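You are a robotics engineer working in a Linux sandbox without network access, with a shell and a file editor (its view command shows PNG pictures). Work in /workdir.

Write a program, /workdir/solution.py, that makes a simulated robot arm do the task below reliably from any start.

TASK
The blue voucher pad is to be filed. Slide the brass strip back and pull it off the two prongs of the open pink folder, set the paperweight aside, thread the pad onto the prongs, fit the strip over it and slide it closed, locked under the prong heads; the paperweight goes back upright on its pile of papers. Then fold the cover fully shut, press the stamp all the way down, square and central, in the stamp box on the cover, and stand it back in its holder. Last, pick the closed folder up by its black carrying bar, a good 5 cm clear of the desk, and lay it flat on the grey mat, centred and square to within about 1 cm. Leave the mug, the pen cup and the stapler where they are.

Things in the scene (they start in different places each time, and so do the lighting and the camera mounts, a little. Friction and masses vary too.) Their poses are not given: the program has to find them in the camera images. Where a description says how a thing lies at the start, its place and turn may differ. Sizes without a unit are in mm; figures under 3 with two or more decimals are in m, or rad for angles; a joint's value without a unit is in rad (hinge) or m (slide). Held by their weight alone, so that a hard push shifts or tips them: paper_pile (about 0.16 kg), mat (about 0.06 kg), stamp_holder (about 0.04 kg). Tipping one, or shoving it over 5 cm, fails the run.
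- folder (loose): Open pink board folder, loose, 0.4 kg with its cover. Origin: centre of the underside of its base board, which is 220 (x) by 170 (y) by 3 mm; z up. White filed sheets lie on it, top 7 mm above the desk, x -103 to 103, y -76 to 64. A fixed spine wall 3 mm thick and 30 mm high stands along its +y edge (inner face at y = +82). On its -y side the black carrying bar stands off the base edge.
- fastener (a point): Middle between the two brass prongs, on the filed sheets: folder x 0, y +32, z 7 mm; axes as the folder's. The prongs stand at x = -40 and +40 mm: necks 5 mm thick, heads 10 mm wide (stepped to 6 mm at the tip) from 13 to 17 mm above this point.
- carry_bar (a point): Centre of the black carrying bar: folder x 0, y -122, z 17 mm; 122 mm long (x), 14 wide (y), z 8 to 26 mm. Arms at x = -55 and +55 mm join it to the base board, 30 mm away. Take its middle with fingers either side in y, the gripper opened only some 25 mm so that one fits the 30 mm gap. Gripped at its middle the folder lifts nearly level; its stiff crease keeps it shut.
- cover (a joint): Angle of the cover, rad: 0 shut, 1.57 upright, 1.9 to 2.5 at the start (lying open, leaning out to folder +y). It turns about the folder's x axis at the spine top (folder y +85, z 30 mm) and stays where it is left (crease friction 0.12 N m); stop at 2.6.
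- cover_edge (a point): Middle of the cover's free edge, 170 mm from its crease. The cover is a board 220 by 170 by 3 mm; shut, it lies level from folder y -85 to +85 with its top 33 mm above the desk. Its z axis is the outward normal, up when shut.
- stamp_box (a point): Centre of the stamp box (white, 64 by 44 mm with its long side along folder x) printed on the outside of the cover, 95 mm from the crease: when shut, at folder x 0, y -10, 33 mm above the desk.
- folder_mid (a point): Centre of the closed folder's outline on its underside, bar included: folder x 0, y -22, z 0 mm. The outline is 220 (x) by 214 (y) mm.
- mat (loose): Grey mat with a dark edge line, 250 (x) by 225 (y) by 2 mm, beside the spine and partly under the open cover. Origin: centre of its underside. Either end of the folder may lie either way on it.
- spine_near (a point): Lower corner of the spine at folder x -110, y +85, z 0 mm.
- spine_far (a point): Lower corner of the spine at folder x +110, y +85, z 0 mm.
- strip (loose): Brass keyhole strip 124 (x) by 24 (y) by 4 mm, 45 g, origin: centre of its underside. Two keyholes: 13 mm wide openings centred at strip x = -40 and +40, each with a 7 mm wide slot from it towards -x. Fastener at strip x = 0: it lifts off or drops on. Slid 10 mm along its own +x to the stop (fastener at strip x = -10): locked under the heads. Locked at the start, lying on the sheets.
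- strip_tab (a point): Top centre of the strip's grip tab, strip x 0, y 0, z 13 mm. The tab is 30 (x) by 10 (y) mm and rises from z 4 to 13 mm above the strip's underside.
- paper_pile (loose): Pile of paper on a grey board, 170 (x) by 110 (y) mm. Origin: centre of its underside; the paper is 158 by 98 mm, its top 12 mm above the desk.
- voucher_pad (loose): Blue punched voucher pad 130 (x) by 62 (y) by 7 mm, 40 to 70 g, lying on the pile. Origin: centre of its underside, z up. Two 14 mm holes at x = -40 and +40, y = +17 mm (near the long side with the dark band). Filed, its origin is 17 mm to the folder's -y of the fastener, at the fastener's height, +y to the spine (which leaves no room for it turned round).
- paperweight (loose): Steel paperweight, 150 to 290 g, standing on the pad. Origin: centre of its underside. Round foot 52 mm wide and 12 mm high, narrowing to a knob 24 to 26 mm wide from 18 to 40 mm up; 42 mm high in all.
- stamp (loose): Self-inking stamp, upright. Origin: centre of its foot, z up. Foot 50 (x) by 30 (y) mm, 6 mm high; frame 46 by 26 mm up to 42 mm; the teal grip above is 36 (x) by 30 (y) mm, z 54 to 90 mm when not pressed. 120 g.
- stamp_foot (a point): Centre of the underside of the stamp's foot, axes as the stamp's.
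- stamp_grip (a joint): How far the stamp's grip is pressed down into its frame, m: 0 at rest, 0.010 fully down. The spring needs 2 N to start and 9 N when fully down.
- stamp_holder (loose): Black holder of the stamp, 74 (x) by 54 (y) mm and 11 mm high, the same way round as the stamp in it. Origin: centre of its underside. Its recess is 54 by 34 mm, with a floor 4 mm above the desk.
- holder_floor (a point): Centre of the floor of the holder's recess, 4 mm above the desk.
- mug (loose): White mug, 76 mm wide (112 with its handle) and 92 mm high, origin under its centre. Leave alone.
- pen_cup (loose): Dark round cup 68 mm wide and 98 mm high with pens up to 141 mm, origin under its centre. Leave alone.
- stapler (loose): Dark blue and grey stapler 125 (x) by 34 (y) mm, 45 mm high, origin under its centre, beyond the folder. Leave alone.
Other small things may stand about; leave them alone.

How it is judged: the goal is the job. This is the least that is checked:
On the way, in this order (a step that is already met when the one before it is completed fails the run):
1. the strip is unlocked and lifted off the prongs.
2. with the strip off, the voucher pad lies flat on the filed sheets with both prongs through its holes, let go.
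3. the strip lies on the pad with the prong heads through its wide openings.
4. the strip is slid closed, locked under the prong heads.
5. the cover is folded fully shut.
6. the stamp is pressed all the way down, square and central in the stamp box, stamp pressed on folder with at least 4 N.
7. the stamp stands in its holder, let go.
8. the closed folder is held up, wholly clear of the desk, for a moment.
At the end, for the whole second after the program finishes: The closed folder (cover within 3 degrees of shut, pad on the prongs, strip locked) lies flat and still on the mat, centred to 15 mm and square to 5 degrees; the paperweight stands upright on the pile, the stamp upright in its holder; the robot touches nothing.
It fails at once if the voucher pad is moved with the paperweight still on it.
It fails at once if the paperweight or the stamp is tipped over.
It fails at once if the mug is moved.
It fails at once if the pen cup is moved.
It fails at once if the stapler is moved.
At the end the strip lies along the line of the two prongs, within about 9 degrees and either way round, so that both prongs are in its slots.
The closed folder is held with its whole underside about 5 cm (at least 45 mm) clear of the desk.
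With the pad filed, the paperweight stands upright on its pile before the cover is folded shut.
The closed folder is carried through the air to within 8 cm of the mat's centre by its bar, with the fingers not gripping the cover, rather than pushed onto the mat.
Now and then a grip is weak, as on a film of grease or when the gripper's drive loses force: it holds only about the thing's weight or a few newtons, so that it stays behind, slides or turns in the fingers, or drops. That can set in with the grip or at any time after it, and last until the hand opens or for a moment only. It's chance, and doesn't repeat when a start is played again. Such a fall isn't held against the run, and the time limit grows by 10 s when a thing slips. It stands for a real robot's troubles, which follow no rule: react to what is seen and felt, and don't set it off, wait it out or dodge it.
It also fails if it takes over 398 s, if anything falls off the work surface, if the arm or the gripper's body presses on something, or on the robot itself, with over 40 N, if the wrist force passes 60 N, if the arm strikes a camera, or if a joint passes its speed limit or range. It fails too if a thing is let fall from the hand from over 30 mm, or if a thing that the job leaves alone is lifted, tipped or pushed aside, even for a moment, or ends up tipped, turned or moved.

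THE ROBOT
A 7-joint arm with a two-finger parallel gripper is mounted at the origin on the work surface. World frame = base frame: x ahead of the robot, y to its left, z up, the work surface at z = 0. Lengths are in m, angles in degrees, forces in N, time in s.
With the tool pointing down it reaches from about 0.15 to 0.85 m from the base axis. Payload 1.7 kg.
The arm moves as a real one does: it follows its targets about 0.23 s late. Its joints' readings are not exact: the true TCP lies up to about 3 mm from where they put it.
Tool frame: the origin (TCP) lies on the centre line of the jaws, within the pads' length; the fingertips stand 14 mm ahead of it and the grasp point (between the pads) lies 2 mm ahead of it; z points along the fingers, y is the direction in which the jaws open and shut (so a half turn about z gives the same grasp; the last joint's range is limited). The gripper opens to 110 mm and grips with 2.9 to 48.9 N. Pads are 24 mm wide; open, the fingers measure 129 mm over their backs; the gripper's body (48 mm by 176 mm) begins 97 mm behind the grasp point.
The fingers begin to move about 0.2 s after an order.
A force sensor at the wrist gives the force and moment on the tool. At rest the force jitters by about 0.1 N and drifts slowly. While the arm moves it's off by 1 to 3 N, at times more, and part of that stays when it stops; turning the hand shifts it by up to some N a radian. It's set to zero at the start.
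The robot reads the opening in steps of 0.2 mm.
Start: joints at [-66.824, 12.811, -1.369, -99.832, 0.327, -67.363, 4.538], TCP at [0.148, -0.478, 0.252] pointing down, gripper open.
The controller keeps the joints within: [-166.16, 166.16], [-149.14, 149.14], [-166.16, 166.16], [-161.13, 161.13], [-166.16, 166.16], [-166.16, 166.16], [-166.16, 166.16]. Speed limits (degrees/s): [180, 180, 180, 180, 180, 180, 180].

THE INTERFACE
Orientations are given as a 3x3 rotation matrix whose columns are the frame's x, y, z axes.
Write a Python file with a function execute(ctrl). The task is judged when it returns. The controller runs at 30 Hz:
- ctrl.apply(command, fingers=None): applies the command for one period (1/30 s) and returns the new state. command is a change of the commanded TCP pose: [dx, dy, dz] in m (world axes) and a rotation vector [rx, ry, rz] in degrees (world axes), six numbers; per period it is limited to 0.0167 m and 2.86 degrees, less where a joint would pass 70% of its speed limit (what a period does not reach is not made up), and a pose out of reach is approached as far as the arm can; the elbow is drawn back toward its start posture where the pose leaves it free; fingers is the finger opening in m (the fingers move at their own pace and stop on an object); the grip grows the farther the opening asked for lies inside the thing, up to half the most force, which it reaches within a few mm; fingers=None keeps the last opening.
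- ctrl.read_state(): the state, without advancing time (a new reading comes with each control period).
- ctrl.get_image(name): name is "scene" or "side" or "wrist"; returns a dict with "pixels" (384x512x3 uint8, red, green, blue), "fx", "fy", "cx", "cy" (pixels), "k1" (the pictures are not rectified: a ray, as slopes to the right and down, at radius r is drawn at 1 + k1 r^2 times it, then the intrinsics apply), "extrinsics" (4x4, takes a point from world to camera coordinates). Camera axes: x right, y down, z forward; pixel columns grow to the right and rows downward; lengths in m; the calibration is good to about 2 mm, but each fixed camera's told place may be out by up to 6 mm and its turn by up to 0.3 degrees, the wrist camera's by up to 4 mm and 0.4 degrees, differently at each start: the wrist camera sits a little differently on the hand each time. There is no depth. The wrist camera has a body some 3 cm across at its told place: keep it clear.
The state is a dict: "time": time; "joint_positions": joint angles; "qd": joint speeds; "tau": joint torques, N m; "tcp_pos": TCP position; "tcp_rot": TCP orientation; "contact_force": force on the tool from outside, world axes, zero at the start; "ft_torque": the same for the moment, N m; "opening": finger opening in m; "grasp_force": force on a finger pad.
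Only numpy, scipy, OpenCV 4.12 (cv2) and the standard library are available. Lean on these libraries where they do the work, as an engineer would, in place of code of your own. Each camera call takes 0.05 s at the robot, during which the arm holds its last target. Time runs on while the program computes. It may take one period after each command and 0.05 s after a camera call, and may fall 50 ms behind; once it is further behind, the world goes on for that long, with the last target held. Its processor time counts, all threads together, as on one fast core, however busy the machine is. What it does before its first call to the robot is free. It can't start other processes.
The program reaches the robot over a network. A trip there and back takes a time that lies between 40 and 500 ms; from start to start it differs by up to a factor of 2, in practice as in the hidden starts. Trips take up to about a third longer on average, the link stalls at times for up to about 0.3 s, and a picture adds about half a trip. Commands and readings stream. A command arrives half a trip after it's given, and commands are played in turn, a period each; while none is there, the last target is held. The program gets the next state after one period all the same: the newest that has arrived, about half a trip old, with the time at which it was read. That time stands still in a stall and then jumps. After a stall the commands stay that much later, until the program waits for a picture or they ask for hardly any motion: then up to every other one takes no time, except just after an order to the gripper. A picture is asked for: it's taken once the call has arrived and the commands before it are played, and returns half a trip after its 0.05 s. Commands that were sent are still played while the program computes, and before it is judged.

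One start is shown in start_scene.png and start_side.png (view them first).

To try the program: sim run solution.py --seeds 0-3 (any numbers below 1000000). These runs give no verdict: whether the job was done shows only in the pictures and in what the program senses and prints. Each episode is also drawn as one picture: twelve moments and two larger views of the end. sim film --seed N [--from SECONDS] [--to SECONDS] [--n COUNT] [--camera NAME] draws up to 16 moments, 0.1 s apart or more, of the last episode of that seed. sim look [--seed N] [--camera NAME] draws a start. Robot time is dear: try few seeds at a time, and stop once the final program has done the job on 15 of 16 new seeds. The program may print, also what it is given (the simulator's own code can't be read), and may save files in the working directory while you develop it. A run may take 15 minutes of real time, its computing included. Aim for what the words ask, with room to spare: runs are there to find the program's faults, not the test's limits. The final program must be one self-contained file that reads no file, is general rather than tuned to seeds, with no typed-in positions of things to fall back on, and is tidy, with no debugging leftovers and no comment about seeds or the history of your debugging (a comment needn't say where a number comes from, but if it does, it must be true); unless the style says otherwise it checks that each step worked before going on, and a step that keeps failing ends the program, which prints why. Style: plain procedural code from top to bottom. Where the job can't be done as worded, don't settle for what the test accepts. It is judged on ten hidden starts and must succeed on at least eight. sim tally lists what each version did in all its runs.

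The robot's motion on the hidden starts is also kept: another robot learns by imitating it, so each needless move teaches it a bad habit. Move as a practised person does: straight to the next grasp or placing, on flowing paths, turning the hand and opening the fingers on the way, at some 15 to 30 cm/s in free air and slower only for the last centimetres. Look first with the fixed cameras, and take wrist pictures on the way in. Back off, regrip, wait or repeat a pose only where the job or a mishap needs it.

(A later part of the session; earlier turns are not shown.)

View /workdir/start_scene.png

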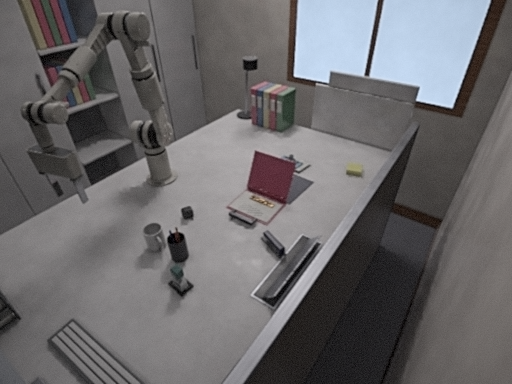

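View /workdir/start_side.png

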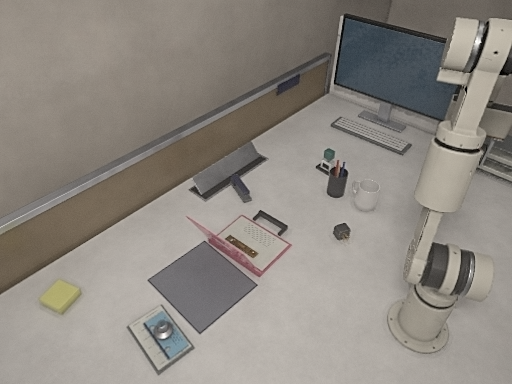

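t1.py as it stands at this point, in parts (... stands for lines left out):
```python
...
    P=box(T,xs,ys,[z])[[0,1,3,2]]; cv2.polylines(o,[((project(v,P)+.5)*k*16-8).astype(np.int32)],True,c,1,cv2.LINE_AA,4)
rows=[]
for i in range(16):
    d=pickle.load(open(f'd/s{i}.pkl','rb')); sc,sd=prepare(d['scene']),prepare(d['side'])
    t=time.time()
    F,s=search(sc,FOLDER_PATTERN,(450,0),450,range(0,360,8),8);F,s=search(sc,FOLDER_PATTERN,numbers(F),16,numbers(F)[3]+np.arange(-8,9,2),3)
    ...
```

```bash
cd /workdir; cat > solution.py <<'E'
"""File the voucher pad, shut and stamp the folder, and carry it to the mat.

The fixed cameras give rough places. Each grasp and placing is then measured with the wrist
camera, by fitting the thing's known edges to the picture. Poses are 4x4 matrices in metres, made
from and read as mm and degrees. The hand's pose is that of the point between its fingertips, with
z pointing up along the fingers.
"""
from types import SimpleNamespace

import cv2
import numpy as np
from scipy.ndimage import gaussian_filter1d, uniform_filter1d
from scipy.optimize import least_squares
from scipy.spatial.transform import Rotation

cv2.setNumThreads(1)
inv = np.linalg.inv

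MM = 0.001
RATE = 30                                   # commands a second
FAST, BRISK, SLOW, CREEP = 270, 150, 45, 14  # mm/s
TURN = 60                                   # degrees/s
TRIES = 4
ABOVE_PENS = 160


class Mishap(Exception):
    """A step did not work and is to be tried again."""


class GiveUp(Exception):
    """The job cannot go on."""


# ---------------------------------------------------------------- geometry

def pose(x=0.0, y=0.0, z=0.0, yaw=0.0, pitch=0.0, roll=0.0):
    T = np.eye(4)
    T[:3, :3] = Rotation.from_euler("ZYX", [yaw, pitch, roll], degrees=True).as_matrix()
    T[:3, 3] = np.array([x, y, z]) * MM
    return T


def numbers(T):
    """The inverse of pose(): x, y, z, yaw, pitch, roll."""
    return np.r_[T[:3, 3] / MM, Rotation.from_matrix(T[:3, :3]).as_euler("ZYX", degrees=True)]


def relative(frame, T):
    return numbers(inv(frame) @ T)


def raised(T, by):
    return pose(z=by) @ T


def at_height(T, z):
    return raised(T, z - numbers(T)[2])


def level(T):
    return pose(*numbers(T)[:4])


def transform(T, points):
    return points @ T[:3, :3].T + T[:3, 3]


def box(T, xs, ys, zs):
    """World corners of a box given by its ranges in the frame T."""
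    return transform(T, np.array([[x, y, z] for x in xs for y in ys for z in zs]) * MM)


def distance_to_rectangle(T, point, xs, ys):
    x, y = relative(T, point)[:2]
    return np.hypot(x - np.clip(x, *xs), y - np.clip(y, *ys))


def cover_frame(angle):
    """The cover in the folder's frame: the board spans y -170 to 0 and z 0 to 3."""
    return pose(0, 85, 30, roll=-angle)


def cover_edge(angle):
    """Folder y and z of the cover's free edge."""
    return numbers(cover_frame(angle) @ pose(0, -170, 3))[1:3]


# ---------------------------------------------------------------- pictures

def project(view, points):
    c = transform(view["extrinsics"], points)
    slope = np.clip(c[..., :2] / np.maximum(c[..., 2:], 0.01), -2, 2)
    slope = slope * (1 + view["k1"] * (slope ** 2).sum(-1, keepdims=True))
    return slope * [view["fx"], view["fy"]] + [view["cx"], view["cy"]]


def sample(image, uv):
    uv = uv.astype(np.float32)
    return cv2.remap(image, uv[..., 0], uv[..., 1], cv2.INTER_LINEAR)


def prepare(view):
    """Add "rgb", scaled so that the bare desk is about (1, 1, 1), and "seen", the usable pixels."""
    rgb = view["pixels"].astype(np.float32)
    few = rgb[::6, ::6].reshape(-1, 3)
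    grey = few[np.ptp(few, axis=1) < 0.22 * few.max(1) + 1]
    brightness = grey.sum(1)
    white = np.median(grey[brightness >= np.percentile(brightness, 60)], axis=0)
    seen = np.zeros(rgb.shape[:2], np.uint8)
    seen[3:-3, 3:-3] = 1
    return dict(view, rgb=rgb / white, seen=seen)


def hide(view, *solids):
    """The view without the pixels covered by the given convex solids."""
    seen = view["seen"].copy()
    for corners in solids:
        cv2.fillConvexPoly(seen, cv2.convexHull(project(view, corners).round().astype(np.int32)), 0)
    return dict(view, seen=seen)


def ramp(value, low, high):
    return np.clip((value - low) / (high - low), 0, 1)


def colour(rgb, name):
    """How much each pixel is of the named kind, from 0 to 1."""
    r, g, b = np.moveaxis(rgb, -1, 0)
    grey = (r + g + b) / 3
    scale = 1 / (grey + 0.1)
    if name == "pink":
        return ramp((r - g - np.maximum(g - b, 0)) * scale, 0.08, 0.3)
    if name == "brass":
        return ramp((np.minimum(r, g) - b) * scale, 0.08, 0.3)
    if name == "blue":
        return ramp((np.minimum(g, b) - r) * scale, 0.06, 0.2) * ramp((b - g) * scale, 0, 0.05)
    if name == "teal":
        return ramp((g - r) * scale, 0.05, 0.2) * ramp((g - b) * scale, -0.08, -0.02)
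    if name == "line":
        return ramp(cv2.morphologyEx(grey, cv2.MORPH_BLACKHAT, np.ones((5, 5))) * scale, 0.03, 0.15)
    return ramp(grey, 0.85, 0.35)  # dark


def top_view(view, centre, half, z, step):
    """The picture laid onto the level plane at height z: colours, usable cells, cell places (mm)."""
    offsets = np.arange(-half, half + step / 2, step)
    x, y = np.meshgrid(centre[0] + offsets, centre[1] + offsets)
    places = np.dstack([x, y, np.full_like(x, z)])
    uv = project(view, places * MM)
    return sample(view["rgb"], uv), sample(view["seen"], uv) > 0, places


def search(view, pattern, guess, radius, turn, step):
    """Best match of a pattern within radius (mm) and turn (degrees) of guess, and its score.

    A pattern is a thing seen from above: the height of its face, then for each colour some
    rectangles (x0, x1, y0, y1, weight), painted in turn. A perfect match scores 1.
    """
    height, layers = pattern
    x0, y0, z0, yaw0 = numbers(guess)[:4]
    size = max(np.hypot(max(-r[0], r[1]), max(-r[2], r[3])) for rects in layers.values() for r in rects)
    n = int(size / step) + 1
    rgb, seen, places = top_view(view, (x0, y0), (n + int(radius / step)) * step, z0 + height, step)
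    image = np.dstack([colour(rgb, name) * seen for name in layers]).astype(np.float32)
    x, y = np.meshgrid(*[np.arange(-n, n + 1) * step] * 2)
    template = np.zeros(x.shape + (len(layers),), np.float32)
    for i, rects in enumerate(layers.values()):
        for left, right, near, far, weight in rects:
            inside = (ramp(np.minimum(x - left, right - x), -step / 2, step / 2)
                      * ramp(np.minimum(y - near, far - y), -step / 2, step / 2))
            template[..., i] += inside * (weight - template[..., i])
    best, best_score = guess, -np.inf
    for yaw in yaw0 + np.linspace(-turn, turn, 2 * int(np.ceil(np.radians(turn) * n / 2)) + 1):
        turned = cv2.warpAffine(template, cv2.getRotationMatrix2D((n, n), -yaw, 1), x.shape)
        _, score, _, (col, row) = cv2.minMaxLoc(cv2.matchTemplate(image, turned, cv2.TM_CCORR))
        if score > best_score:
            best, best_score = pose(*places[row + n, col + n, :2], z0, yaw), score
    return best, best_score / template.clip(0).sum()


# An edge model has one row per point: its place (mm), the edge's direction there with the inside
# on the left seen from above, and a mix of red, green and blue that is higher on the inside.
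LIGHT, DARK = np.array([0.3, 0.5, 0.2]), np.array([-0.3, -0.5, -0.2])
PINK, BRASS, BLUE, TEAL = np.array([[1.5, -1.5, 0], [0.5, 0.5, -1], [-1.5, 0, 1.5], [-4, 4, 0]])
ANY_CHANGE = np.zeros(3)


def outline(corners, mix, spacing=3.0):
    """Edge model of the straight lines from corner to corner."""
    rows = []
    for a, b in zip(np.array(corners[:-1], float), np.array(corners[1:], float)):
        length = np.linalg.norm(b - a)
        along = (b - a) / length
        rows += [np.r_[a + along * s, along, mix] for s in np.linspace(2, length - 2, int(length / spacing))]
    return np.array(rows)


def rectangle(x0, x1, y0, y1, z, mix, spacing=3.0):
    return outline([(x0, y0, z), (x1, y0, z), (x1, y1, z), (x0, y1, z), (x0, y0, z)], mix, spacing)


def circle(z, radius, count):
    return np.array([np.r_[radius * np.cos(a), radius * np.sin(a), z, -np.sin(a), np.cos(a), 0, ANY_CHANGE]
                     for a in np.arange(count) * 2 * np.pi / count])


def edge_normals(view, edges, T):
    """Where the model's points fall in the picture, and the outward directions there."""
    uv = project(view, transform(T, edges[:, :3] * MM))
    along = project(view, transform(T, (edges[:, :3] + edges[:, 3:6]) * MM)) - uv
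    along /= np.linalg.norm(along, axis=-1, keepdims=True) + 1e-9
    return uv, along[:, ::-1] * [-1, 1]


def find_edges(view, edges, T, reach):
    """The strongest fitting edge within reach pixels across each point of the model."""
    uv, normal = edge_normals(view, edges, T)
    steps = np.arange(-reach - 2, reach + 2.1, 0.5)
    rays = uv[:, None] + steps[:, None] * normal[:, None]
    along = normal[:, None, ::-1] * [1, -1]
    rgb = sum(sample(view["rgb"], rays + side * along) for side in (-1, 0, 1)) / 3
    # Undoing some of the picture's gamma keeps blurred edges in their true place.
    slope = 2 * gaussian_filter1d(rgb ** 1.6, 1.4, axis=1, order=1, mode="nearest")
    mix = edges[:, 6:]
    fall = np.where(mix.any(1)[:, None], -np.einsum("nsc,nc->ns", slope, mix), np.abs(slope).max(2))
    seen = sample(view["seen"], rays) > 0
    peak = (fall * seen * np.exp(-0.5 * (steps / (1.2 * reach)) ** 2))[:, 2:-2].argmax(1) + 2
    before, top, after = (fall[np.arange(len(uv)), peak + k] for k in (-1, 0, 1))
    shift = steps[peak] + 0.25 * (after - before) / np.maximum(2 * top - before - after, 1e-6)
    visible = seen[:, len(steps) // 2]
    found = visible & (top > 0.015) & (top >= np.maximum(before, after))
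    return uv + shift[:, None] * normal, normal, found, visible


def fit(view, edges, start, spread, reaches=(5, 3, 2), pivot=np.eye(4)):
    """Move start until the model's edges lie on the picture's.

    spread says how far x, y, z, yaw, pitch and roll, taken at pivot, may be off (0 holds one).
    Returns the pose and the share of the visible model points that have an edge within a pixel.
    """
    spread = np.array(spread, float)
    free = spread > 0
    before, after = start @ pivot, inv(pivot)

    def moved(values):
        change = np.zeros(6)
        change[free] = values
        return before @ pose(*change) @ after

    def misfit(values):
        return ((project(view, transform(moved(values), points)) - target) * normal).sum(1)

    values = np.zeros(free.sum())
    for reach in reaches:
        target, normal, found, visible = find_edges(view, edges, moved(values), reach)
        if found.sum() < 10:
            return start, 0.0
        points, target, normal = edges[found, :3] * MM, target[found], normal[found]
        values = least_squares(lambda v: np.r_[misfit(v), 0.5 * v / spread[free]], values, loss="cauchy",
                               f_scale=reach / 4, x_scale=spread[free], max_nfev=8, ftol=1e-4).x
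    return moved(values), (np.abs(misfit(values)) < 1).sum() / max(visible.sum(), 20)


# ---------------------------------------------------------------- the things

BAR_PATTERN = [(-80, 80, -145, -88, -0.4), (-61, 61, -129, -115, 1.5),
               (-61, -49, -115, -88, 1.5), (49, 61, -115, -88, 1.5)]
OPEN_FOLDER_PATTERN = (7, {
    "pink": [(-125, 125, -100, 85, -0.5), (-110, 110, -85, 110, 1), (-103, 103, -76, 64, -0.5)],
    "dark": BAR_PATTERN + [(-103, 103, -76, 10, -0.3)],
    "brass": [(-103, 103, -76, 64, -0.2), (-52, 72, 20, 44, 1.5)]})
SHUT_FOLDER_PATTERN = (33, {
    "pink": [(-130, 130, -105, 105, -1), (-110, 110, -85, 85, 1), (-32, 32, -32, 12, -1)],
    "dark": [(*r[:4], r[4] / 3) for r in BAR_PATTERN]})
MAT_PATTERN = (2, {"line": [(-133, 133, -121, 121, -0.2), (-127, 127, -114, 114, 1), (-120, 120, -107, 107, -0.05)]})
PILE_PATTERN = (12, {"dark": [(-92, 92, -62, 62, -0.2), (-85, 85, -55, 55, 1), (-79, 79, -49, 49, -1),
                              (-70, 70, -40, 40, 0)]})
PAD_PATTERN = (7, {"blue": [(-80, 80, -46, 46, -1), (-65, 65, -31, 25, 1)],
                   "dark": [(-65, 65, -40, 40, -0.1), (-65, 65, -31, -25, -0.8), (-65, 65, 25, 31, 1.5)]})
STRIP_PATTERN = (4, {"brass": [(-72, 72, -22, 22, -0.7), (-62, 62, -12, 12, 1)]})
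STAMP_PATTERN = (88, {"teal": [(-26, 18, -23, 23, -1), (-18, 18, -15, 15, 1)]})
HOLDER_PATTERN = (11, {"dark": [(-45, 45, -35, 35, -1), (-37, 37, -27, 27, 1), (-27, 27, -17, 17, 0)]})

SHEETS_EDGES = rectangle(-103, 103, -76, 64, 7, LIGHT, 4)
SHUT_FOLDER_EDGES = np.vstack([rectangle(-110, 110, -85, 85, 33, PINK, 5), rectangle(-32, 32, -32, 12, 33, LIGHT, 2)])
MAT_EDGES = rectangle(-125, 125, -112.5, 112.5, 2, DARK, 6)
PILE_EDGES = rectangle(-79, 79, -49, 49, 12, LIGHT, 4)
PAD_EDGES = np.vstack([rectangle(-65, 65, -31, 25, 7, BLUE), outline([(65, 31, 7), (-65, 31, 7)], DARK)])
STRIP_EDGES = rectangle(-62, 62, -12, 12, 4, BRASS, 1.5)
WEIGHT_EDGES = np.vstack([circle(10, 26, 48), circle(42, 10, 20)])
# The grip's +x face is teal too and faces the camera, so that edge is left out.
STAMP_EDGES = outline([(15, 15, 88), (-15, 15, 88)], TEAL, 1.5), outline([(-18, 12, 88), (-18, -12, 88)], TEAL, 1), \
    outline([(-15, -15, 88), (15, -15, 88)], TEAL, 1.5)
STAMP_EDGES = np.vstack(STAMP_EDGES)
HOLDER_EDGES = rectangle(-37, 37, -27, 27, 11, DARK, 2)

FLAT = (10, 10, 0, 5, 0, 0)       # spreads for fit(): on a known level,
LYING = (10, 10, 3, 5, 0, 0)      # level at a roughly known height,
LOOSE = (10, 10, 5, 5, 5, 5)      # or tilted as well

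# In the folder's frame.
STRIP_OPEN = pose(0, 32, 7)
STRIP_PARKED = pose(0, -52, 7)
PAD_FILED = pose(0, 15, 7)
STAMP_BOX = pose(0, -10, 33)
FOLDER_MIDDLE = pose(0, -22, 0)
PRONG_TOP = 24


def thing(name, pattern, edges, grasp, width, opening, squeeze):
    """Something to be picked up; grasp is the hand's pose in its frame."""
    return SimpleNamespace(name=name, pattern=pattern, edges=edges, grasp=grasp, width=width,
                           opening=opening, squeeze=squeeze, pose=None, lost=False)


def locate(view, name, pattern, edges, guess, radius=25, turn=10, spread=LYING):
    """Find a thing near guess in a wrist picture."""
    step = 2 if radius < 60 else 4
    rough, _ = search(view, pattern, guess, radius, turn, step)
    found, _ = fit(view, edges, rough, FLAT, (6, 4))
    found, share = fit(view, edges, found, spread, (4, 2, 2))
    if share < 0.45:
        raise Mishap(f"the {name} is not to be seen where expected")
    return found


def locate_weight(view, guess, radius):
    """Find the paperweight by its round edges; being polished, it has no colour of its own."""
    rgb = cv2.GaussianBlur(view["rgb"], (0, 0), 1.2)
    slopes = [cv2.Sobel(rgb, -1, dx, 1 - dx, scale=1 / 8) * view["seen"][..., None] for dx in (1, 0)]
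    _, normal = edge_normals(view, WEIGHT_EDGES, guess)
    offsets = np.arange(-radius, radius + 1, 2.0)
    shifts = np.array([(x, y, 0) for x in offsets for y in offsets])
    uv = project(view, transform(guess, (shifts[:, None] + WEIGHT_EDGES[:, :3]) * MM))
    gx, gy = (sample(s, uv) for s in slopes)
    nx, ny = normal.T[:, :, None]
    across, along = np.abs(gx * nx + gy * ny).max(2), np.abs(gx * ny - gy * nx).max(2)
    score = np.clip(across - along, 0, 0.03).mean(1)
    found, share = fit(view, WEIGHT_EDGES, guess @ pose(*shifts[score.argmax()]), (5, 5, 0, 0, 0, 0), (3, 2))
    if share < 0.4:
        raise Mishap("the paperweight is not to be seen where expected")
    return found


def measure_folder(view, job, *in_the_way):
    """Bring the open folder's pose up to date from a wrist picture."""
    found, share = fit(hide(view, *in_the_way), SHEETS_EDGES, job.folder.pose, (5, 5, 1, 3, 0, 0), (6, 3, 2))
    if share < 0.8:
        found = locate(hide(view, *in_the_way), "folder", OPEN_FOLDER_PATTERN, SHEETS_EDGES, job.folder.pose, 40, 12)
    job.folder.pose = found
    return found


def measure_held(view, item):
    """The item's pose in the hand; a mishap if it has slid or turned between the fingers."""
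    expected = view["hand"] @ inv(item.grasp)
    found, share = fit(view, item.edges, expected, (5, 0.3, 0, 0.3, 0, 0))
    loose, _ = fit(view, item.edges, found, (5, 0.3, 3, 0.3, 3, 0), (3, 2), item.grasp)
    _, _, sunk, _, pitch, _ = relative(found, loose)
    print("   held", item.name, relative(expected, found).round(2), round(share, 2), round(sunk, 2), round(pitch, 2))  # DEBUG
    if share < 0.45 or abs(sunk) > 4 or abs(pitch) > 5:
        raise Mishap(f"the {item.name} has shifted in the fingers")
    return inv(view["hand"]) @ found


# ---------------------------------------------------------------- the arm

TOOL = pose(z=14, roll=180)  # the tool frame in the hand's frame


def measured_hand(arm):
    T = np.eye(4)
    T[:3, :3], T[:3, 3] = arm.state["tcp_rot"], arm.state["tcp_pos"]
    return T @ inv(TOOL)


def opening(arm):
    return arm.state["opening"] / MM


def upward_force(arm):
    return np.mean(arm.forces[-3:])


def command(arm, hand, fingers=None):
    """One control period. Raises a mishap if what is held has left the fingers."""
    old, new = arm.hand @ TOOL, hand @ TOOL
    turn = Rotation.from_matrix(new[:3, :3] @ old[:3, :3].T).as_rotvec(degrees=True)
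    arm.state = arm.ctrl.apply(np.r_[new[:3, 3] - old[:3, 3], turn], None if fingers is None else fingers * MM)
    arm.hand, arm.view = hand, None
    arm.forces.append(arm.state["contact_force"][2])
    item = arm.holding
    if item and opening(arm) < arm.held_width - 0.6 * item.squeeze and arm.state["grasp_force"] < 1:
        arm.holding = None
        item.pose = at_height(level(measured_hand(arm) @ inv(item.grasp)), numbers(item.pose)[2])
        item.lost = True
        raise Mishap(f"the {item.name} slipped from the fingers")


def wait(arm, seconds, fingers=None):
    for _ in range(round(seconds * RATE)):
        command(arm, arm.hand, fingers)


def path(start, legs):
    """Hand poses, one a period, along legs of (pose, speed), with the corners rounded."""
    points, times = [numbers(start)], [0.0]
    for T, speed in legs:
        point = numbers(T)
        point[3] -= 360 * round((point[3] - points[-1][3]) / 360)
        change = point - points[-1]
        times.append(times[-1] + max(np.linalg.norm(change[:3]) / speed, np.abs(change[3:]).max() / TURN, 1e-3))
        points.append(point)
    ticks = np.arange(-4, np.ceil(times[-1] * RATE) + 6) / RATE
    track = np.column_stack([np.interp(ticks, times, column) for column in np.array(points).T])
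    for window in (7, 5):
        track = uniform_filter1d(track, window, axis=0, mode="nearest")
    return [pose(*point) for point in track]


def move(arm, *legs, fingers=None):
    for hand in path(arm.hand, legs):
        command(arm, hand, fingers)


def feel(arm, *legs, limit=6.0):
    """Move, and stop on a vertical force of limit N. Returns how many mm were left to go, else 0."""
    rest = upward_force(arm)
    goal = legs[-1][0]
    track = path(arm.hand, legs)
    for i, hand in enumerate(track + [goal] * RATE):
        command(arm, hand)
        gap = np.linalg.norm(relative(goal, measured_hand(arm))[:3])
        if abs(upward_force(arm) - rest) > limit:
            move_at_once(arm, at_height(arm.hand, numbers(measured_hand(arm))[2]))
            return max(gap, 0.01)
        if i >= len(track) and gap < 0.5:
            break
    return 0.0


def move_at_once(arm, goal):
    """Take back the part of a vertical move that the arm has not yet made."""
    rise = numbers(goal)[2] - numbers(arm.hand)[2]
    count = int(abs(rise) / 8) + 1
    for _ in range(count):
        command(arm, raised(arm.hand, rise / count))


def grip(arm, item):
    """Go down from above the item, close the fingers and check the grip."""
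    goal = level(item.pose @ item.grasp) @ arm.tilt
    feel(arm, (raised(goal, 22), BRISK), (raised(goal, 5), 2 * SLOW), (goal, SLOW / 2), limit=8)
    widths = []
    for _ in range(2 * RATE):
        command(arm, arm.hand, item.width - item.squeeze)
        widths.append(opening(arm))
        if len(widths) > 8 and widths[-1] < item.width + 3 and np.ptp(widths[-4:]) < 0.3:
            break
    print("   grip", item.name, round(opening(arm), 1), round(arm.state["grasp_force"], 1))  # DEBUG
    if abs(opening(arm) - item.width) > 2 or arm.state["grasp_force"] < 4:
        release(arm, item)
        raise Mishap(f"no firm grip on the {item.name}")
    arm.holding, arm.held_width = item, opening(arm)


def release(arm, item):
    if arm.holding:
        item.pose = level(arm.hand @ inv(item.grasp @ arm.tilt))
    arm.holding = None
    wait(arm, 0.25, item.opening)


def set_down(arm, item, place, *way):
    """Carry the item by way to place, lower it until it rests there and let go."""
    goal = place @ item.grasp @ arm.tilt
    feel(arm, *way, (raised(goal, 12), BRISK / 2), (raised(goal, 4), SLOW), (goal, CREEP), limit=8)
    if relative(goal, arm.hand)[2] > 3:
        feel(arm, (goal, CREEP), limit=12)
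    release(arm, item)


def look(arm):
    """A wrist picture with the camera's true place, the hand's pose, and the gripper masked out."""
    if arm.view is None:
        view = prepare(arm.ctrl.get_image("wrist"))
        arm.state = arm.ctrl.read_state()
        hand = inv(view["extrinsics"]) @ inv(arm.told_mount)
        view.update(hand=hand, extrinsics=inv(hand @ arm.mount))
        half = opening(arm) / 2
        solids = [box(hand, (-25, 25), (-90, 90), (113, 130))]
        for side in (-1, 1):
            solids.append(box(hand, (-14, 14), (side * (half - 1.5), side * (half + 12)), (-1, 115)))
            solids.append(box(hand, (-17, 17), (side * (half - 2), side * (half + 32)), (98, 115)))
        arm.view = hide(view, *solids)
    return arm.view


def calibrate_wrist_camera(arm):
    """Find where the camera really sits, from the outlines of the open fingers' dark pads."""
    view = prepare(arm.ctrl.get_image("wrist"))
    camera = inv(view["extrinsics"])
    arm.told_mount = inv(arm.hand) @ camera
    half = opening(arm) / 2
    pads = np.vstack([outline([(12, half, 0), (-12, half, 0), (-12, half, 50)], DARK, 1.5),
                      outline([(-12, -half, 50), (-12, -half, 0), (12, -half, 0)], DARK, 1.5)])
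    hand, share = fit(view, pads, arm.hand, (3, 3, 3, 0.25, 0.25, 0.25), (12, 6, 3, 2), arm.told_mount)
    if share < 0.6:
        raise GiveUp("the fingers are not to be seen in the wrist picture")
    arm.mount = inv(hand) @ camera


def look_from(arm, hover, *way, fingers=None):
    if way or arm.view is None or np.abs(relative(arm.hand, hover)).max() > 10:
        move(arm, *way, (hover, FAST if way else BRISK), fingers=fingers)
    return look(arm)


def look_for(arm, item, height, *way):
    """A wrist picture from above the item's grasp; one that was dropped is first sought from higher."""
    if item.lost:
        view = look_from(arm, at_height(item.pose @ item.grasp, ABOVE_PENS), (raised(arm.hand, 30), BRISK),
                         fingers=item.opening)
        if item.pattern is None:
            item.pose = locate_weight(view, item.pose, 110)
        else:
            item.pose = search(view, item.pattern, item.pose, 140, 80, 3)[0]
        item.lost, way = False, ()
    return look_from(arm, raised(level(item.pose @ item.grasp), height), *way, fingers=item.opening)


# ---------------------------------------------------------------- first look

WORKSPACE = pose(450, 0)  # the middle of the square in front of the robot that is searched
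WORKSPACE_HALF = 450


def find_upright(views, name, heights, width):
    """Place of the upright thing that both fixed cameras show in one colour over those heights."""
    total = 0
    for view in views:
        for z in heights:
            rgb, seen, places = top_view(view, numbers(WORKSPACE), 600, z, 5)
            amount = (colour(rgb, name) * seen).astype(np.float32)
            total += cv2.GaussianBlur(amount, (0, 0), width / 20) - cv2.GaussianBlur(amount, (0, 0), width / 5)
    radius = np.hypot(places[..., 0], places[..., 1])
    total[(radius < 250) | (radius > 820) | (places[..., 0] < 100)] = -np.inf
    return pose(*places[np.unravel_index(total.argmax(), total.shape)][:2])


def find_cover_angle(views, folder):
    """The angle at which the cover's outline takes in most pink and least else."""
    pink = [colour(view["rgb"], "pink") - 0.4 for view in views]

    def score(angle):
        corners = box(folder @ cover_frame(angle), (-110, 110), (-170, 0), (0, 3))
        return sum(p[hide(view, corners)["seen"] != view["seen"]].sum() for view, p in zip(views, pink))

    return max(range(100, 151, 2), key=score)


def find_free_spot(job):
    """A bare bit of desk beside the pile for the paperweight, out of the pad's way to the folder."""
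    def cost(spot):
        rgb, seen, _ = top_view(job.side, numbers(spot), 40, 0, 4)
        near_mat = distance_to_rectangle(job.mat, spot, (-125, 125), (-113, 113)) < 45
        near_cover = distance_to_rectangle(job.folder.pose, spot, (-110, 110), (-130, 230)) < 110
        clutter = np.ptp(cv2.blur(rgb, (3, 3)), axis=(0, 1)).max()
        stretch = max(np.hypot(*numbers(spot)[:2]) - 740, 0)
        way = np.hypot(*relative(job.weight.pose, spot)[:2])
        return 1000 * (near_mat + near_cover + (not seen.all()) + max(clutter - 0.15, 0)) + 3 * stretch + way

    spots = [pose(x, y) for x in (-135, 135) for y in (-50, 0, 50)] + [pose(x, y) for x in (-60, 0, 60) for y in (-110, 110)]
    return min((job.pile @ spot for spot in spots), key=cost)


def survey(arm, job):
    """Rough places of everything from the two fixed cameras."""
    views = scene, side = [prepare(arm.ctrl.get_image(name)) for name in ("scene", "side")]
    folder, folder_score = search(scene, OPEN_FOLDER_PATTERN, WORKSPACE, WORKSPACE_HALF, 90, 8)
    folder, _ = search(scene, OPEN_FOLDER_PATTERN, folder, 16, 6, 3)
    pad, pad_score = search(side, PAD_PATTERN, raised(folder @ pose(0, 350), 12), 500, 90, 7)
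    mat, _ = search(side, MAT_PATTERN, folder @ pose(0, 320), 280, 50, 4)
    mat, mat_share = fit(side, MAT_EDGES, mat, FLAT, (4, 2))
    if folder_score < 0.25 or pad_score < 0.12 or mat_share < 0.4:
        raise Mishap("the fixed cameras do not show the folder, the pad and the mat")
    pile, _ = search(side, PILE_PATTERN, at_height(pad, 0), 30, 25, 2)
    job.side, job.mat, job.pile = side, mat, fit(side, PILE_EDGES, pile, FLAT, (3, 2))[0]
    job.folder.pose, job.strip.pose = folder, folder @ STRIP_OPEN @ pose(10)
    job.pad.pose = search(side, PAD_PATTERN, pad, 15, 12, 2)[0]
    job.weight.pose = raised(job.pad.pose, 7)
    job.cover = find_cover_angle(views, folder)
    job.holder = find_upright(views, "teal", (66, 78), 36)
    job.cup = find_upright(views, "dark", (15, 40, 65, 85), 68)
    print("   survey", [numbers(T)[[0, 1, 3]].round().tolist() for T in (folder, job.pad.pose, job.pile, mat, job.holder, job.cup)], job.cover, round(folder_score, 2), round(pad_score, 2), round(mat_share, 2))  # DEBUG


# ---------------------------------------------------------------- ways past the open cover

def over_cover(arm, job, goal):
    """Legs that take the empty hand from inside the folder over the cover towards goal."""
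    folder = job.folder.pose
    start, end = relative(folder, arm.hand), relative(folder, goal)
    edge_y, edge_z = cover_edge(job.cover)
    if start[1] > 85 or end[1] < 85:
        return []
    legs = [(at_height(arm.hand, 95), FAST)]
    for y in (edge_y - 45, edge_y + 45):
        x, _, _, yaw = (start + (end - start) * (y - start[1]) / (end[1] - start[1]))[:4]
        legs.append((folder @ pose(x, y, edge_z + 40, yaw), FAST))
    return legs


def round_cover(job, place, height):
    """Legs that lead, low over the desk, from place round the cover's near end towards the prongs."""
    folder = job.folder.pose
    y = relative(folder, place)[1]
    corners = [(-190, cover_edge(job.cover)[0] + 80), (-200, 25)]
    return [(folder @ pose(cx, cy, height), FAST) for cx, cy in corners if y > cy + 30]


# ---------------------------------------------------------------- the steps

def pick_up_strip(arm, job, *way):
    """Grip the strip by its tab. Returns whether it is on the prongs."""
    strip = job.strip
    view = look_for(arm, strip, 50, *way)
    if job.first_look:
        job.folder.pose = search(view, OPEN_FOLDER_PATTERN, job.folder.pose, 35, 8, 3)[0]
        strip.pose = measure_folder(view, job) @ STRIP_OPEN @ pose(10)
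        job.first_look = False
    folder = measure_folder(view, job)
    strip.pose = locate(view, "strip", STRIP_PATTERN, STRIP_EDGES, strip.pose, 12, 6, FLAT)
    x, y, _, yaw = relative(folder, strip.pose)[:4]
    print("   folder", numbers(folder).round(2), "strip", relative(folder, strip.pose).round(2))  # DEBUG
    threaded = -5 < x < 13 and abs(y - 32) < 4 and abs(yaw) < 6
    on_pad = job.pad_filed and distance_to_rectangle(job.pad.pose, strip.pose, (-65, 65), (-31, 31)) < 5
    strip.pose = at_height(strip.pose, numbers(folder)[2] + (14 if on_pad else 7))
    if threaded:
        strip.pose = folder @ pose(x, 32, 14 if on_pad else 7)
    grip(arm, strip)
    return threaded


def take_off_strip(arm, job):
    strip = job.strip
    way = [(job.folder.pose @ pose(0, -30, ABOVE_PENS), FAST)] if job.first_look else []
    if pick_up_strip(arm, job, *way):
        move(arm, (job.folder.pose @ raised(STRIP_OPEN, 0.4) @ strip.grasp, SLOW / 2))
        view = look(arm)
        try:
            held = measure_held(view, strip)
            goal = measure_folder(view, job) @ raised(STRIP_OPEN, 0.4) @ inv(held)
            if np.hypot(*relative(arm.hand, goal)[:2]) > 0.6:
                move(arm, (goal, SLOW / 2))
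            if abs(numbers(held)[0]) > 4 or feel(arm, (raised(goal, 8), SLOW), (raised(goal, 17), SLOW / 2), limit=3):
                raise Mishap("the strip did not come free of the prongs")
        except Mishap:
            if arm.holding:
                set_down(arm, strip, at_height(arm.hand @ inv(strip.grasp), numbers(strip.pose)[2]))
            raise
    parked = job.folder.pose @ raised(STRIP_PARKED, 0.3)
    height = numbers(job.folder.pose)[2] + PRONG_TOP + 14
    set_down(arm, strip, parked, (at_height(arm.hand, height), BRISK), (at_height(parked, height - 6), BRISK))


def carry_weight(arm, job, place):
    """Pick up the paperweight and stand it at place, keeping it low on the way."""
    weight = job.weight
    place = pose(*numbers(place)[:3], numbers(weight.pose)[3])
    grip(arm, weight)
    height = numbers(job.pile)[2] + 19 + 16 + numbers(weight.grasp)[2]
    set_down(arm, weight, place, (at_height(arm.hand, height), BRISK / 2), (at_height(place, height), BRISK))


def weight_support(job):
    """Height of what the paperweight stands on."""
    desk = numbers(job.pile)[2]
    if not job.pad_filed and distance_to_rectangle(job.pad.pose, job.weight.pose, (-65, 65), (-31, 31)) == 0:
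        return desk + 19
    return desk + (12 if distance_to_rectangle(job.pile, job.weight.pose, (-79, 79), (-49, 49)) == 0 else 0)


def set_weight_aside(arm, job):
    weight, pad = job.weight, job.pad
    view = look_for(arm, weight, 55, *over_cover(arm, job, weight.pose))
    if job.spot is None:
        pad.pose = locate(view, "pad", PAD_PATTERN, PAD_EDGES, pad.pose, 25, 15, FLAT)
        pile = locate(view, "pile", PILE_PATTERN, PILE_EDGES, job.pile, 25, 8)
        # The side camera is off by about as much at the mat as at the pile beside it.
        job.mat = pose(*(numbers(pile) - numbers(job.pile))[:3]) @ job.mat
        job.pile = pile
        pad.pose = at_height(pad.pose, numbers(pile)[2] + 12)
        weight.pose = locate_weight(view, raised(pad.pose, 7), 50)
        job.spot = find_free_spot(job)
    else:
        weight.pose = locate_weight(view, at_height(weight.pose, weight_support(job)), 20)
    print("   pile", numbers(job.pile).round(2), "weight", relative(pad.pose, weight.pose).round(1), "spot", relative(job.pile, job.spot).round())  # DEBUG
    carry_weight(arm, job, job.spot)


def file_pad(arm, job):
    pad = job.pad
    on_pile = not pad.lost and distance_to_rectangle(job.pile, pad.pose, (-30, 30), (-30, 30)) == 0
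    view = look_for(arm, pad, 55, (raised(arm.hand, 35), BRISK))
    pad.pose = locate(view, "pad", PAD_PATTERN, PAD_EDGES, pad.pose, 20, 10, FLAT if on_pile else LOOSE)
    print("   pad", numbers(pad.pose).round(2), numbers(fit(view, PAD_EDGES, pad.pose, LOOSE, (2, 2))[0]).round(2))  # DEBUG
    grip(arm, pad)

    way = round_cover(job, pad.pose, 65)
    hover = job.folder.pose @ at_height(PAD_FILED, PRONG_TOP + 9) @ pad.grasp
    move(arm, (at_height(arm.hand, 60 if way else 45), BRISK), *way, (hover @ pose(-50 if way else 0, 0, 14), FAST),
         (hover, BRISK))
    view = look(arm)
    try:
        held = measure_held(view, pad)
    except Mishap:
        above = at_height(job.pile, 65)
        set_down(arm, pad, raised(job.pile, 12), (raised(hover, 25), BRISK), *round_cover(job, above, 65)[::-1],
                 (above, FAST))
        raise
    folder = measure_folder(view, job, box(view["hand"] @ held, (-68, 68), (-34, 34), (0, 7)))
    goal = folder @ raised(PAD_FILED, 0.3) @ inv(held)
    gap = feel(arm, (raised(goal, 21), SLOW), (raised(goal, 12), CREEP), (raised(goal, 3), 2 * CREEP), (goal, CREEP))
    print("   folder", numbers(folder).round(2), "gap", gap)  # DEBUG
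    release(arm, pad)

    view = look_for(arm, job.strip, 50, (raised(arm.hand, 30), BRISK))
    folder = measure_folder(view, job)
    pad.pose = locate(view, "pad", PAD_PATTERN, PAD_EDGES, folder @ PAD_FILED, 30, 15, LOOSE)
    x, y, z, yaw, pitch, roll = relative(folder @ PAD_FILED, pad.pose)
    print("   filed", relative(folder @ PAD_FILED, pad.pose).round(2))  # DEBUG
    if max(abs(x), abs(y)) > 5.5 or z > 5 or max(abs(yaw), abs(pitch), abs(roll)) > 7:
        raise Mishap("the pad does not lie flat with both prongs through it")
    job.pad_filed = True


def lock_strip(arm, job):
    strip = job.strip
    seat = raised(STRIP_OPEN, 7.4)
    if not pick_up_strip(arm, job):
        hover = job.folder.pose @ at_height(seat, PRONG_TOP + 6) @ strip.grasp
        height = numbers(hover)[2] + 4
        move(arm, (at_height(arm.hand, height), BRISK), (hover, BRISK))
        view = look(arm)
        try:
            held = measure_held(view, strip)
            goal = measure_folder(view, job) @ seat @ inv(held)
            gap = feel(arm, (raised(goal, 13), SLOW), (goal, CREEP))
            print("   gap", gap)  # DEBUG
            if gap > 1.8:
                raise Mishap("the strip did not go down over the prong heads")
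        except Mishap:
            if arm.holding:
                parked = job.folder.pose @ raised(STRIP_PARKED, 0.3)
                set_down(arm, strip, parked, (raised(hover, 6), BRISK), (at_height(parked, height), BRISK))
            raise
    else:
        held = inv(arm.hand) @ strip.pose
    locked = job.folder.pose @ seat @ pose(10.2)
    move(arm, (at_height(locked @ inv(held), numbers(arm.hand)[2]), SLOW / 2))
    wait(arm, 0.15)
    release(arm, strip)

    view = look_for(arm, strip, 50)
    folder = measure_folder(view, job)
    strip.pose = locate(view, "strip", STRIP_PATTERN, STRIP_EDGES, locked, 20, 10, FLAT)
    x, y, _, yaw = relative(folder @ seat, strip.pose)[:4]
    print("   locked", relative(folder @ seat, strip.pose).round(2))  # DEBUG
    if abs(x - 10) > 1.8 or abs(y) > 2.5 or abs(yaw) > 3:
        raise Mishap("the strip is not locked under the prong heads")


def put_weight_back(arm, job):
    weight = job.weight
    view = look_for(arm, weight, 55, *over_cover(arm, job, weight.pose))
    weight.pose = locate_weight(view, at_height(weight.pose, weight_support(job)), 20)
    print("   weight", relative(job.spot, weight.pose).round(1))  # DEBUG
    carry_weight(arm, job, raised(job.pile, 12))
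    view = look_for(arm, weight, 45)
    weight.pose = locate_weight(view, raised(job.pile, 12), 40)
    print("   weight", relative(job.pile, weight.pose).round(1))  # DEBUG


def shut_cover(arm, job):
    """Sweep the cover over with the closed fingers, from behind its free edge, until it stops."""
    folder = job.folder.pose
    half_fingers, radius = 9, 146

    def pushing(angle):
        if angle > 90:
            y, z = cover_edge(angle) - [0, 170 - radius + (angle - 90) / 6]
        else:
            y, z = numbers(cover_frame(angle) @ pose(0, -radius, 3))[1:3]
        return folder @ pose(0, y + half_fingers, z)

    behind = pushing(job.cover) @ pose(0, 45, -4)
    way = over_cover(arm, job, behind @ pose(0, 40))
    arc = [(pushing(angle), 190) for angle in np.linspace(job.cover, 12, 16)]
    move(arm, *way, (behind, FAST), *arc, (pushing(3), SLOW), fingers=0)
    gap = feel(arm, (pushing(0.6), CREEP), (pushing(-0.9), CREEP / 2), limit=3)
    print("   cover gap", gap, upward_force(arm))  # DEBUG
    view = look_from(arm, folder @ pose(0, -55, 120), fingers=job.stamp.opening)
    shut = locate(view, "shut cover", SHUT_FOLDER_PATTERN, SHUT_FOLDER_EDGES, folder, 30, 10, FLAT)
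    angle = -relative(shut, fit(view, SHUT_FOLDER_EDGES, shut, (3, 3, 0, 2, 0, 5), (4, 2), cover_frame(0))[0])[5]
    print("   shut", relative(folder, shut).round(2), angle)  # DEBUG
    job.folder.pose = shut
    if angle > 2:
        raise Mishap("the cover is not fully shut")


def pick_up_stamp(arm, job):
    stamp = job.stamp
    if stamp.pose is None:
        above = at_height(job.holder, ABOVE_PENS)
        view = look_from(arm, at_height(job.holder, 125), (at_height(arm.hand, ABOVE_PENS), FAST), (above, FAST),
                         fingers=stamp.opening)
        rough, _ = search(view, STAMP_PATTERN, at_height(job.holder, numbers(job.folder.pose)[2] + 4), 40, 0, 2)
        around = hide(view, box(rough, (-21, 21), (-18, 18), (50, 90)))
        holder, _ = search(around, HOLDER_PATTERN, raised(rough, -4), 4, 60, 2)
        holder, _ = fit(around, HOLDER_EDGES, pose(*numbers(rough)[:2], *numbers(holder)[2:4]), FLAT, (4, 2))
        stamp.pose, share = fit(view, STAMP_EDGES, pose(*numbers(rough)[:3], numbers(holder)[3]), (5, 5, 0, 0, 0, 0))
        print("   holder", numbers(holder).round(2), relative(holder, stamp.pose).round(2), share)  # DEBUG
        if share < 0.45:
            stamp.pose = None
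            raise Mishap("the stamp is not to be seen where expected")
        job.holder = raised(stamp.pose, -4)
    else:
        view = look_for(arm, stamp, 50)
        stamp.pose = locate(view, "stamp", STAMP_PATTERN, STAMP_EDGES, stamp.pose, 20, 20, FLAT)
    grip(arm, stamp)


def stamp_way(arm, job, place):
    """Legs that lift the stamp over the mug and the pen cup and bring it above place."""
    height = ABOVE_PENS + numbers(job.stamp.grasp)[2]
    if np.hypot(*relative(place, arm.hand)[:2]) < 60:
        return [(raised(arm.hand, 12), SLOW)]
    return [(raised(arm.hand, 10), SLOW), (at_height(arm.hand, height), FAST), (at_height(place, height), FAST)]


def press_stamp(arm, job):
    stamp = job.stamp
    pick_up_stamp(arm, job)
    place = job.folder.pose @ STAMP_BOX
    view = look_from(arm, raised(place, 20) @ stamp.grasp, *stamp_way(arm, job, place))
    try:
        held = measure_held(view, stamp)
    except Mishap:
        set_down(arm, stamp, place)
        raise
    goal = place @ inv(held)
    rest = upward_force(arm)
    feel(arm, (raised(goal, 3), SLOW), (raised(goal, -8), 2 * CREEP), (raised(goal, -16), CREEP / 3), limit=12)
    depth = -relative(goal, arm.hand)[2]
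    force = max(arm.forces[-5:]) - rest
    print("   press", depth, force)  # DEBUG
    if force < 11:
        release(arm, stamp)
        stamp.pose = place
        raise Mishap("the stamp did not go all the way down")
    wait(arm, 0.2)


def return_stamp(arm, job):
    stamp = job.stamp
    if not arm.holding:
        pick_up_stamp(arm, job)
    place = raised(job.holder, 4)
    view = look_from(arm, raised(place, 22) @ stamp.grasp, *stamp_way(arm, job, place))
    held = measure_held(view, stamp)
    goal = place @ inv(held)
    gap = feel(arm, (raised(goal, 11), SLOW), (raised(goal, -0.5), CREEP), limit=5)
    print("   gap", gap)  # DEBUG
    release(arm, stamp)
    view = look_from(arm, at_height(arm.hand, 125))
    stamp.pose = locate(view, "stamp", STAMP_PATTERN, STAMP_EDGES, place, 20, 5, FLAT)
    print("   stamp", relative(place, stamp.pose).round(2))  # DEBUG
    if gap > 3 or np.hypot(*relative(place, stamp.pose)[:2]) > 3.5:
        raise Mishap("the stamp does not stand in its holder")


def tilt_from_cup(job):
    """The least pitch of the hand on the bar that keeps the gripper's body clear of the pens."""
    def clearance(pitch):
        hand = job.folder.pose @ job.folder.grasp @ pose(pitch=pitch)
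        axis = transform(inv(hand) @ job.cup, np.array([(0, 0, z * MM) for z in range(90, 142, 10)])) / MM
        outside = axis - np.clip(axis, (-24, -88, 109), (24, 88, 200))
        return np.linalg.norm(outside[:, :2], axis=1).min() - 34

    pitch = max((0, 12, -12, 24, -24, 32, -32), key=lambda p: min(clearance(p), 12))
    print("   cup", relative(job.folder.pose @ job.folder.grasp, job.cup).round(), pitch, clearance(0))  # DEBUG
    return pose(z=12 * np.sin(np.radians(abs(pitch))) / 2, pitch=pitch)


def carry_folder(arm, job):
    folder = job.folder
    way = []
    if np.hypot(*relative(folder.pose @ folder.grasp, arm.hand)[:2]) > 40:
        way = [(at_height(arm.hand, ABOVE_PENS), FAST), (at_height(folder.pose @ folder.grasp, ABOVE_PENS), FAST)]
    view = look_for(arm, folder, 85, *way)
    folder.pose = locate(view, "folder", SHUT_FOLDER_PATTERN, SHUT_FOLDER_EDGES, folder.pose, 20, 8)
    print("   folder", numbers(folder.pose).round(2))  # DEBUG
    arm.tilt = tilt_from_cup(job)
    grip(arm, folder)

    place = raised(job.mat, 2) @ inv(FOLDER_MIDDLE)
    lift = 78
    try:
        view = look_from(arm, raised(arm.hand, lift), (raised(arm.hand, 15), SLOW))
        expected = view["hand"] @ inv(folder.grasp @ arm.tilt)
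        hanging, share = fit(view, SHUT_FOLDER_EDGES, expected, LOOSE, (12, 8, 4, 2), folder.grasp)
        lowest = box(hanging, (-110, 110), (-129, 85), (0,))[:, 2].min() / MM - numbers(job.mat)[2]
        print("   hanging", relative(expected, hanging).round(2), share, lowest, opening(arm))  # DEBUG
        if share < 0.45 or lowest < 50:
            raise Mishap("the folder hangs too low in the fingers")
    except Mishap:
        if arm.holding:
            set_down(arm, folder, folder.pose)
        raise
    set_down(arm, folder, place, (at_height(place @ folder.grasp @ arm.tilt, numbers(arm.hand)[2]), 200))

    view = look_for(arm, folder, 100, (raised(arm.hand, 30), BRISK))
    folder.pose = locate(view, "folder", SHUT_FOLDER_PATTERN, SHUT_FOLDER_EDGES, place, 40, 15)
    job.mat, share = fit(hide(view, box(folder.pose, (-113, 113), (-88, 88), (0, 33))), MAT_EDGES, job.mat, (3, 3, 0, 1, 0, 0))
    x, y, _, yaw = relative(job.mat, folder.pose @ FOLDER_MIDDLE)[:4]
    print(f"folder on the mat: {x:.1f} mm, {y:.1f} mm and {yaw:.1f} degrees off centre", share)
    if np.hypot(x, y) > 10 or abs(yaw) > 3:
        raise Mishap("the folder is not centred on the mat")


def execute(ctrl):
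    arm = SimpleNamespace(ctrl=ctrl, state=ctrl.read_state(), forces=[0.0], holding=None, view=None, tilt=np.eye(4))
    arm.hand = measured_hand(arm)
    job = SimpleNamespace(
        strip=thing("strip", STRIP_PATTERN, STRIP_EDGES, pose(z=5.2), width=10, opening=22, squeeze=3),
        weight=thing("paperweight", None, WEIGHT_EDGES, pose(z=21), width=26, opening=46, squeeze=4),
        pad=thing("pad", PAD_PATTERN, PAD_EDGES, pose(z=1.5), width=62, opening=76, squeeze=2),
        stamp=thing("stamp", STAMP_PATTERN, STAMP_EDGES, pose(z=60), width=30, opening=48, squeeze=8),
        folder=thing("folder", SHUT_FOLDER_PATTERN, SHUT_FOLDER_EDGES, pose(0, -122, 4), width=14, opening=26, squeeze=12),
        first_look=True, pad_filed=False, spot=None)
    try:
        calibrate_wrist_camera(arm)
        for step in (survey, take_off_strip, set_weight_aside, file_pad, lock_strip, put_weight_back,
                     shut_cover, press_stamp, return_stamp, carry_folder):
            name = step.__name__.replace("_", " ")
            for _ in range(TRIES):
                try:
                    step(arm, job)
                    print(f"{arm.state['time']:5.1f} s  {name}: done")
                    break
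                except Mishap as mishap:
                    print(f"{arm.state['time']:5.1f} s  {name}: {mishap}")
            else:
                raise GiveUp(f"the step '{name}' failed {TRIES} times")
    except GiveUp as reason:
        print("stopped:", reason)
E
cat > t5.py <<'E'
from solution import *
import pickle,time
rows=[]
for i in range(16):
    d=pickle.load(open(f'd/s{i}.pkl','rb'))
    arm=SimpleNamespace(ctrl=SimpleNamespace(get_image=lambda n:d[n]),state=d['s']);arm.hand=measured_hand(arm)
    job=SimpleNamespace(**{k:SimpleNamespace() for k in('folder','strip','pad','weight')})
    calibrate_wrist_camera(arm);t=time.time();survey(arm,job);t=time.time()-t
    sp=find_free_spot(job);print(i,round(t,2),relative(arm.told_mount,arm.mount).round(2),relative(job.folder.pose@pose(0,-122),job.cup)[:2].round(),relative(job.holder,job.cup)[:2].round())
    v=d['side'];o=v['pixels'][...,::-1].copy()
    def draw(T,xs,ys,z,c=(0,255,0)):
        P=box(T,xs,ys,[z])[[0,1,3,2]]; cv2.polylines(o,[(project(v,P)*16).astype(np.int32)],True,c,1,cv2.LINE_AA,4)
    draw(job.mat,(-125,125),(-112,112),2);draw(job.pile,(-79,79),(-49,49),12);draw(job.folder.pose@cover_frame(job.cover),(-110,110),(-170,0),0)
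    draw(job.holder,(-18,18),(-15,15),90,(0,0,255));draw(job.cup,(-34,34),(-34,34),98,(255,0,0));draw(sp,(-26,26),(-26,26),0,(0,255,255));rows.append(o)
cv2.imwrite('d/a.png',np.vstack([np.hstack(rows[r*4:r*4+4]) for r in range(4)]))
E
python3 t5.py
```

View /workdir/d/a.png

```text
   survey [[479.0, 88.0, -9.0], [521.0, 460.0, -9.0], [519.0, 469.0, -6.0], [648.0, 278.0, -1.0], [615.0, -235.0, 0.0], [345.0, -315.0, 0.0]] 122 0.5 0.45 0.93
0 0.31 [ 0.12 -1.16  7.18  0.97  0.69  0.1 ] [ -72. -296.] [-270.  -80.]
   survey [[559.0, -43.0, 16.0], [458.0, 367.0, 13.0], [461.0, 376.0, 9.0], [574.0, 187.0, -2.0], [555.0, -290.0, 0.0], [605.0, -385.0, 0.0]] 140 0.58 0.45 0.88
1 0.3 [16.46 17.36 -9.27  0.58 -4.03  5.8 ] [ -49. -220.] [ 50. -95.]
   survey [[490.0, -128.0, -28.0], [535.0, 478.0, 12.0], [531.0, 480.0, 13.0], [482.0, 253.0, -1.0], [490.0, -400.0, 0.0], [630.0, -380.0, 0.0]] 118 0.64 0.42 0.94
2 0.3 [-0.44 -1.   -0.06 -0.22  0.2   0.16] [243. -33.] [140.  20.]
Traceback (most recent call last):
  File "/workdir/t5.py", line 8, in <module>
    calibrate_wrist_camera(arm);t=time.time();survey(arm,job);t=time.time()-t
    ~~~~~~~~~~~~~~~~~~~~~~^^^^^
  File "/workdir/solution.py", line 510, in calibrate_wrist_camera
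    raise GiveUp("the fingers are not to be seen in the wrist picture")
solution.GiveUp: the fingers are not to be seen in the wrist picture
```

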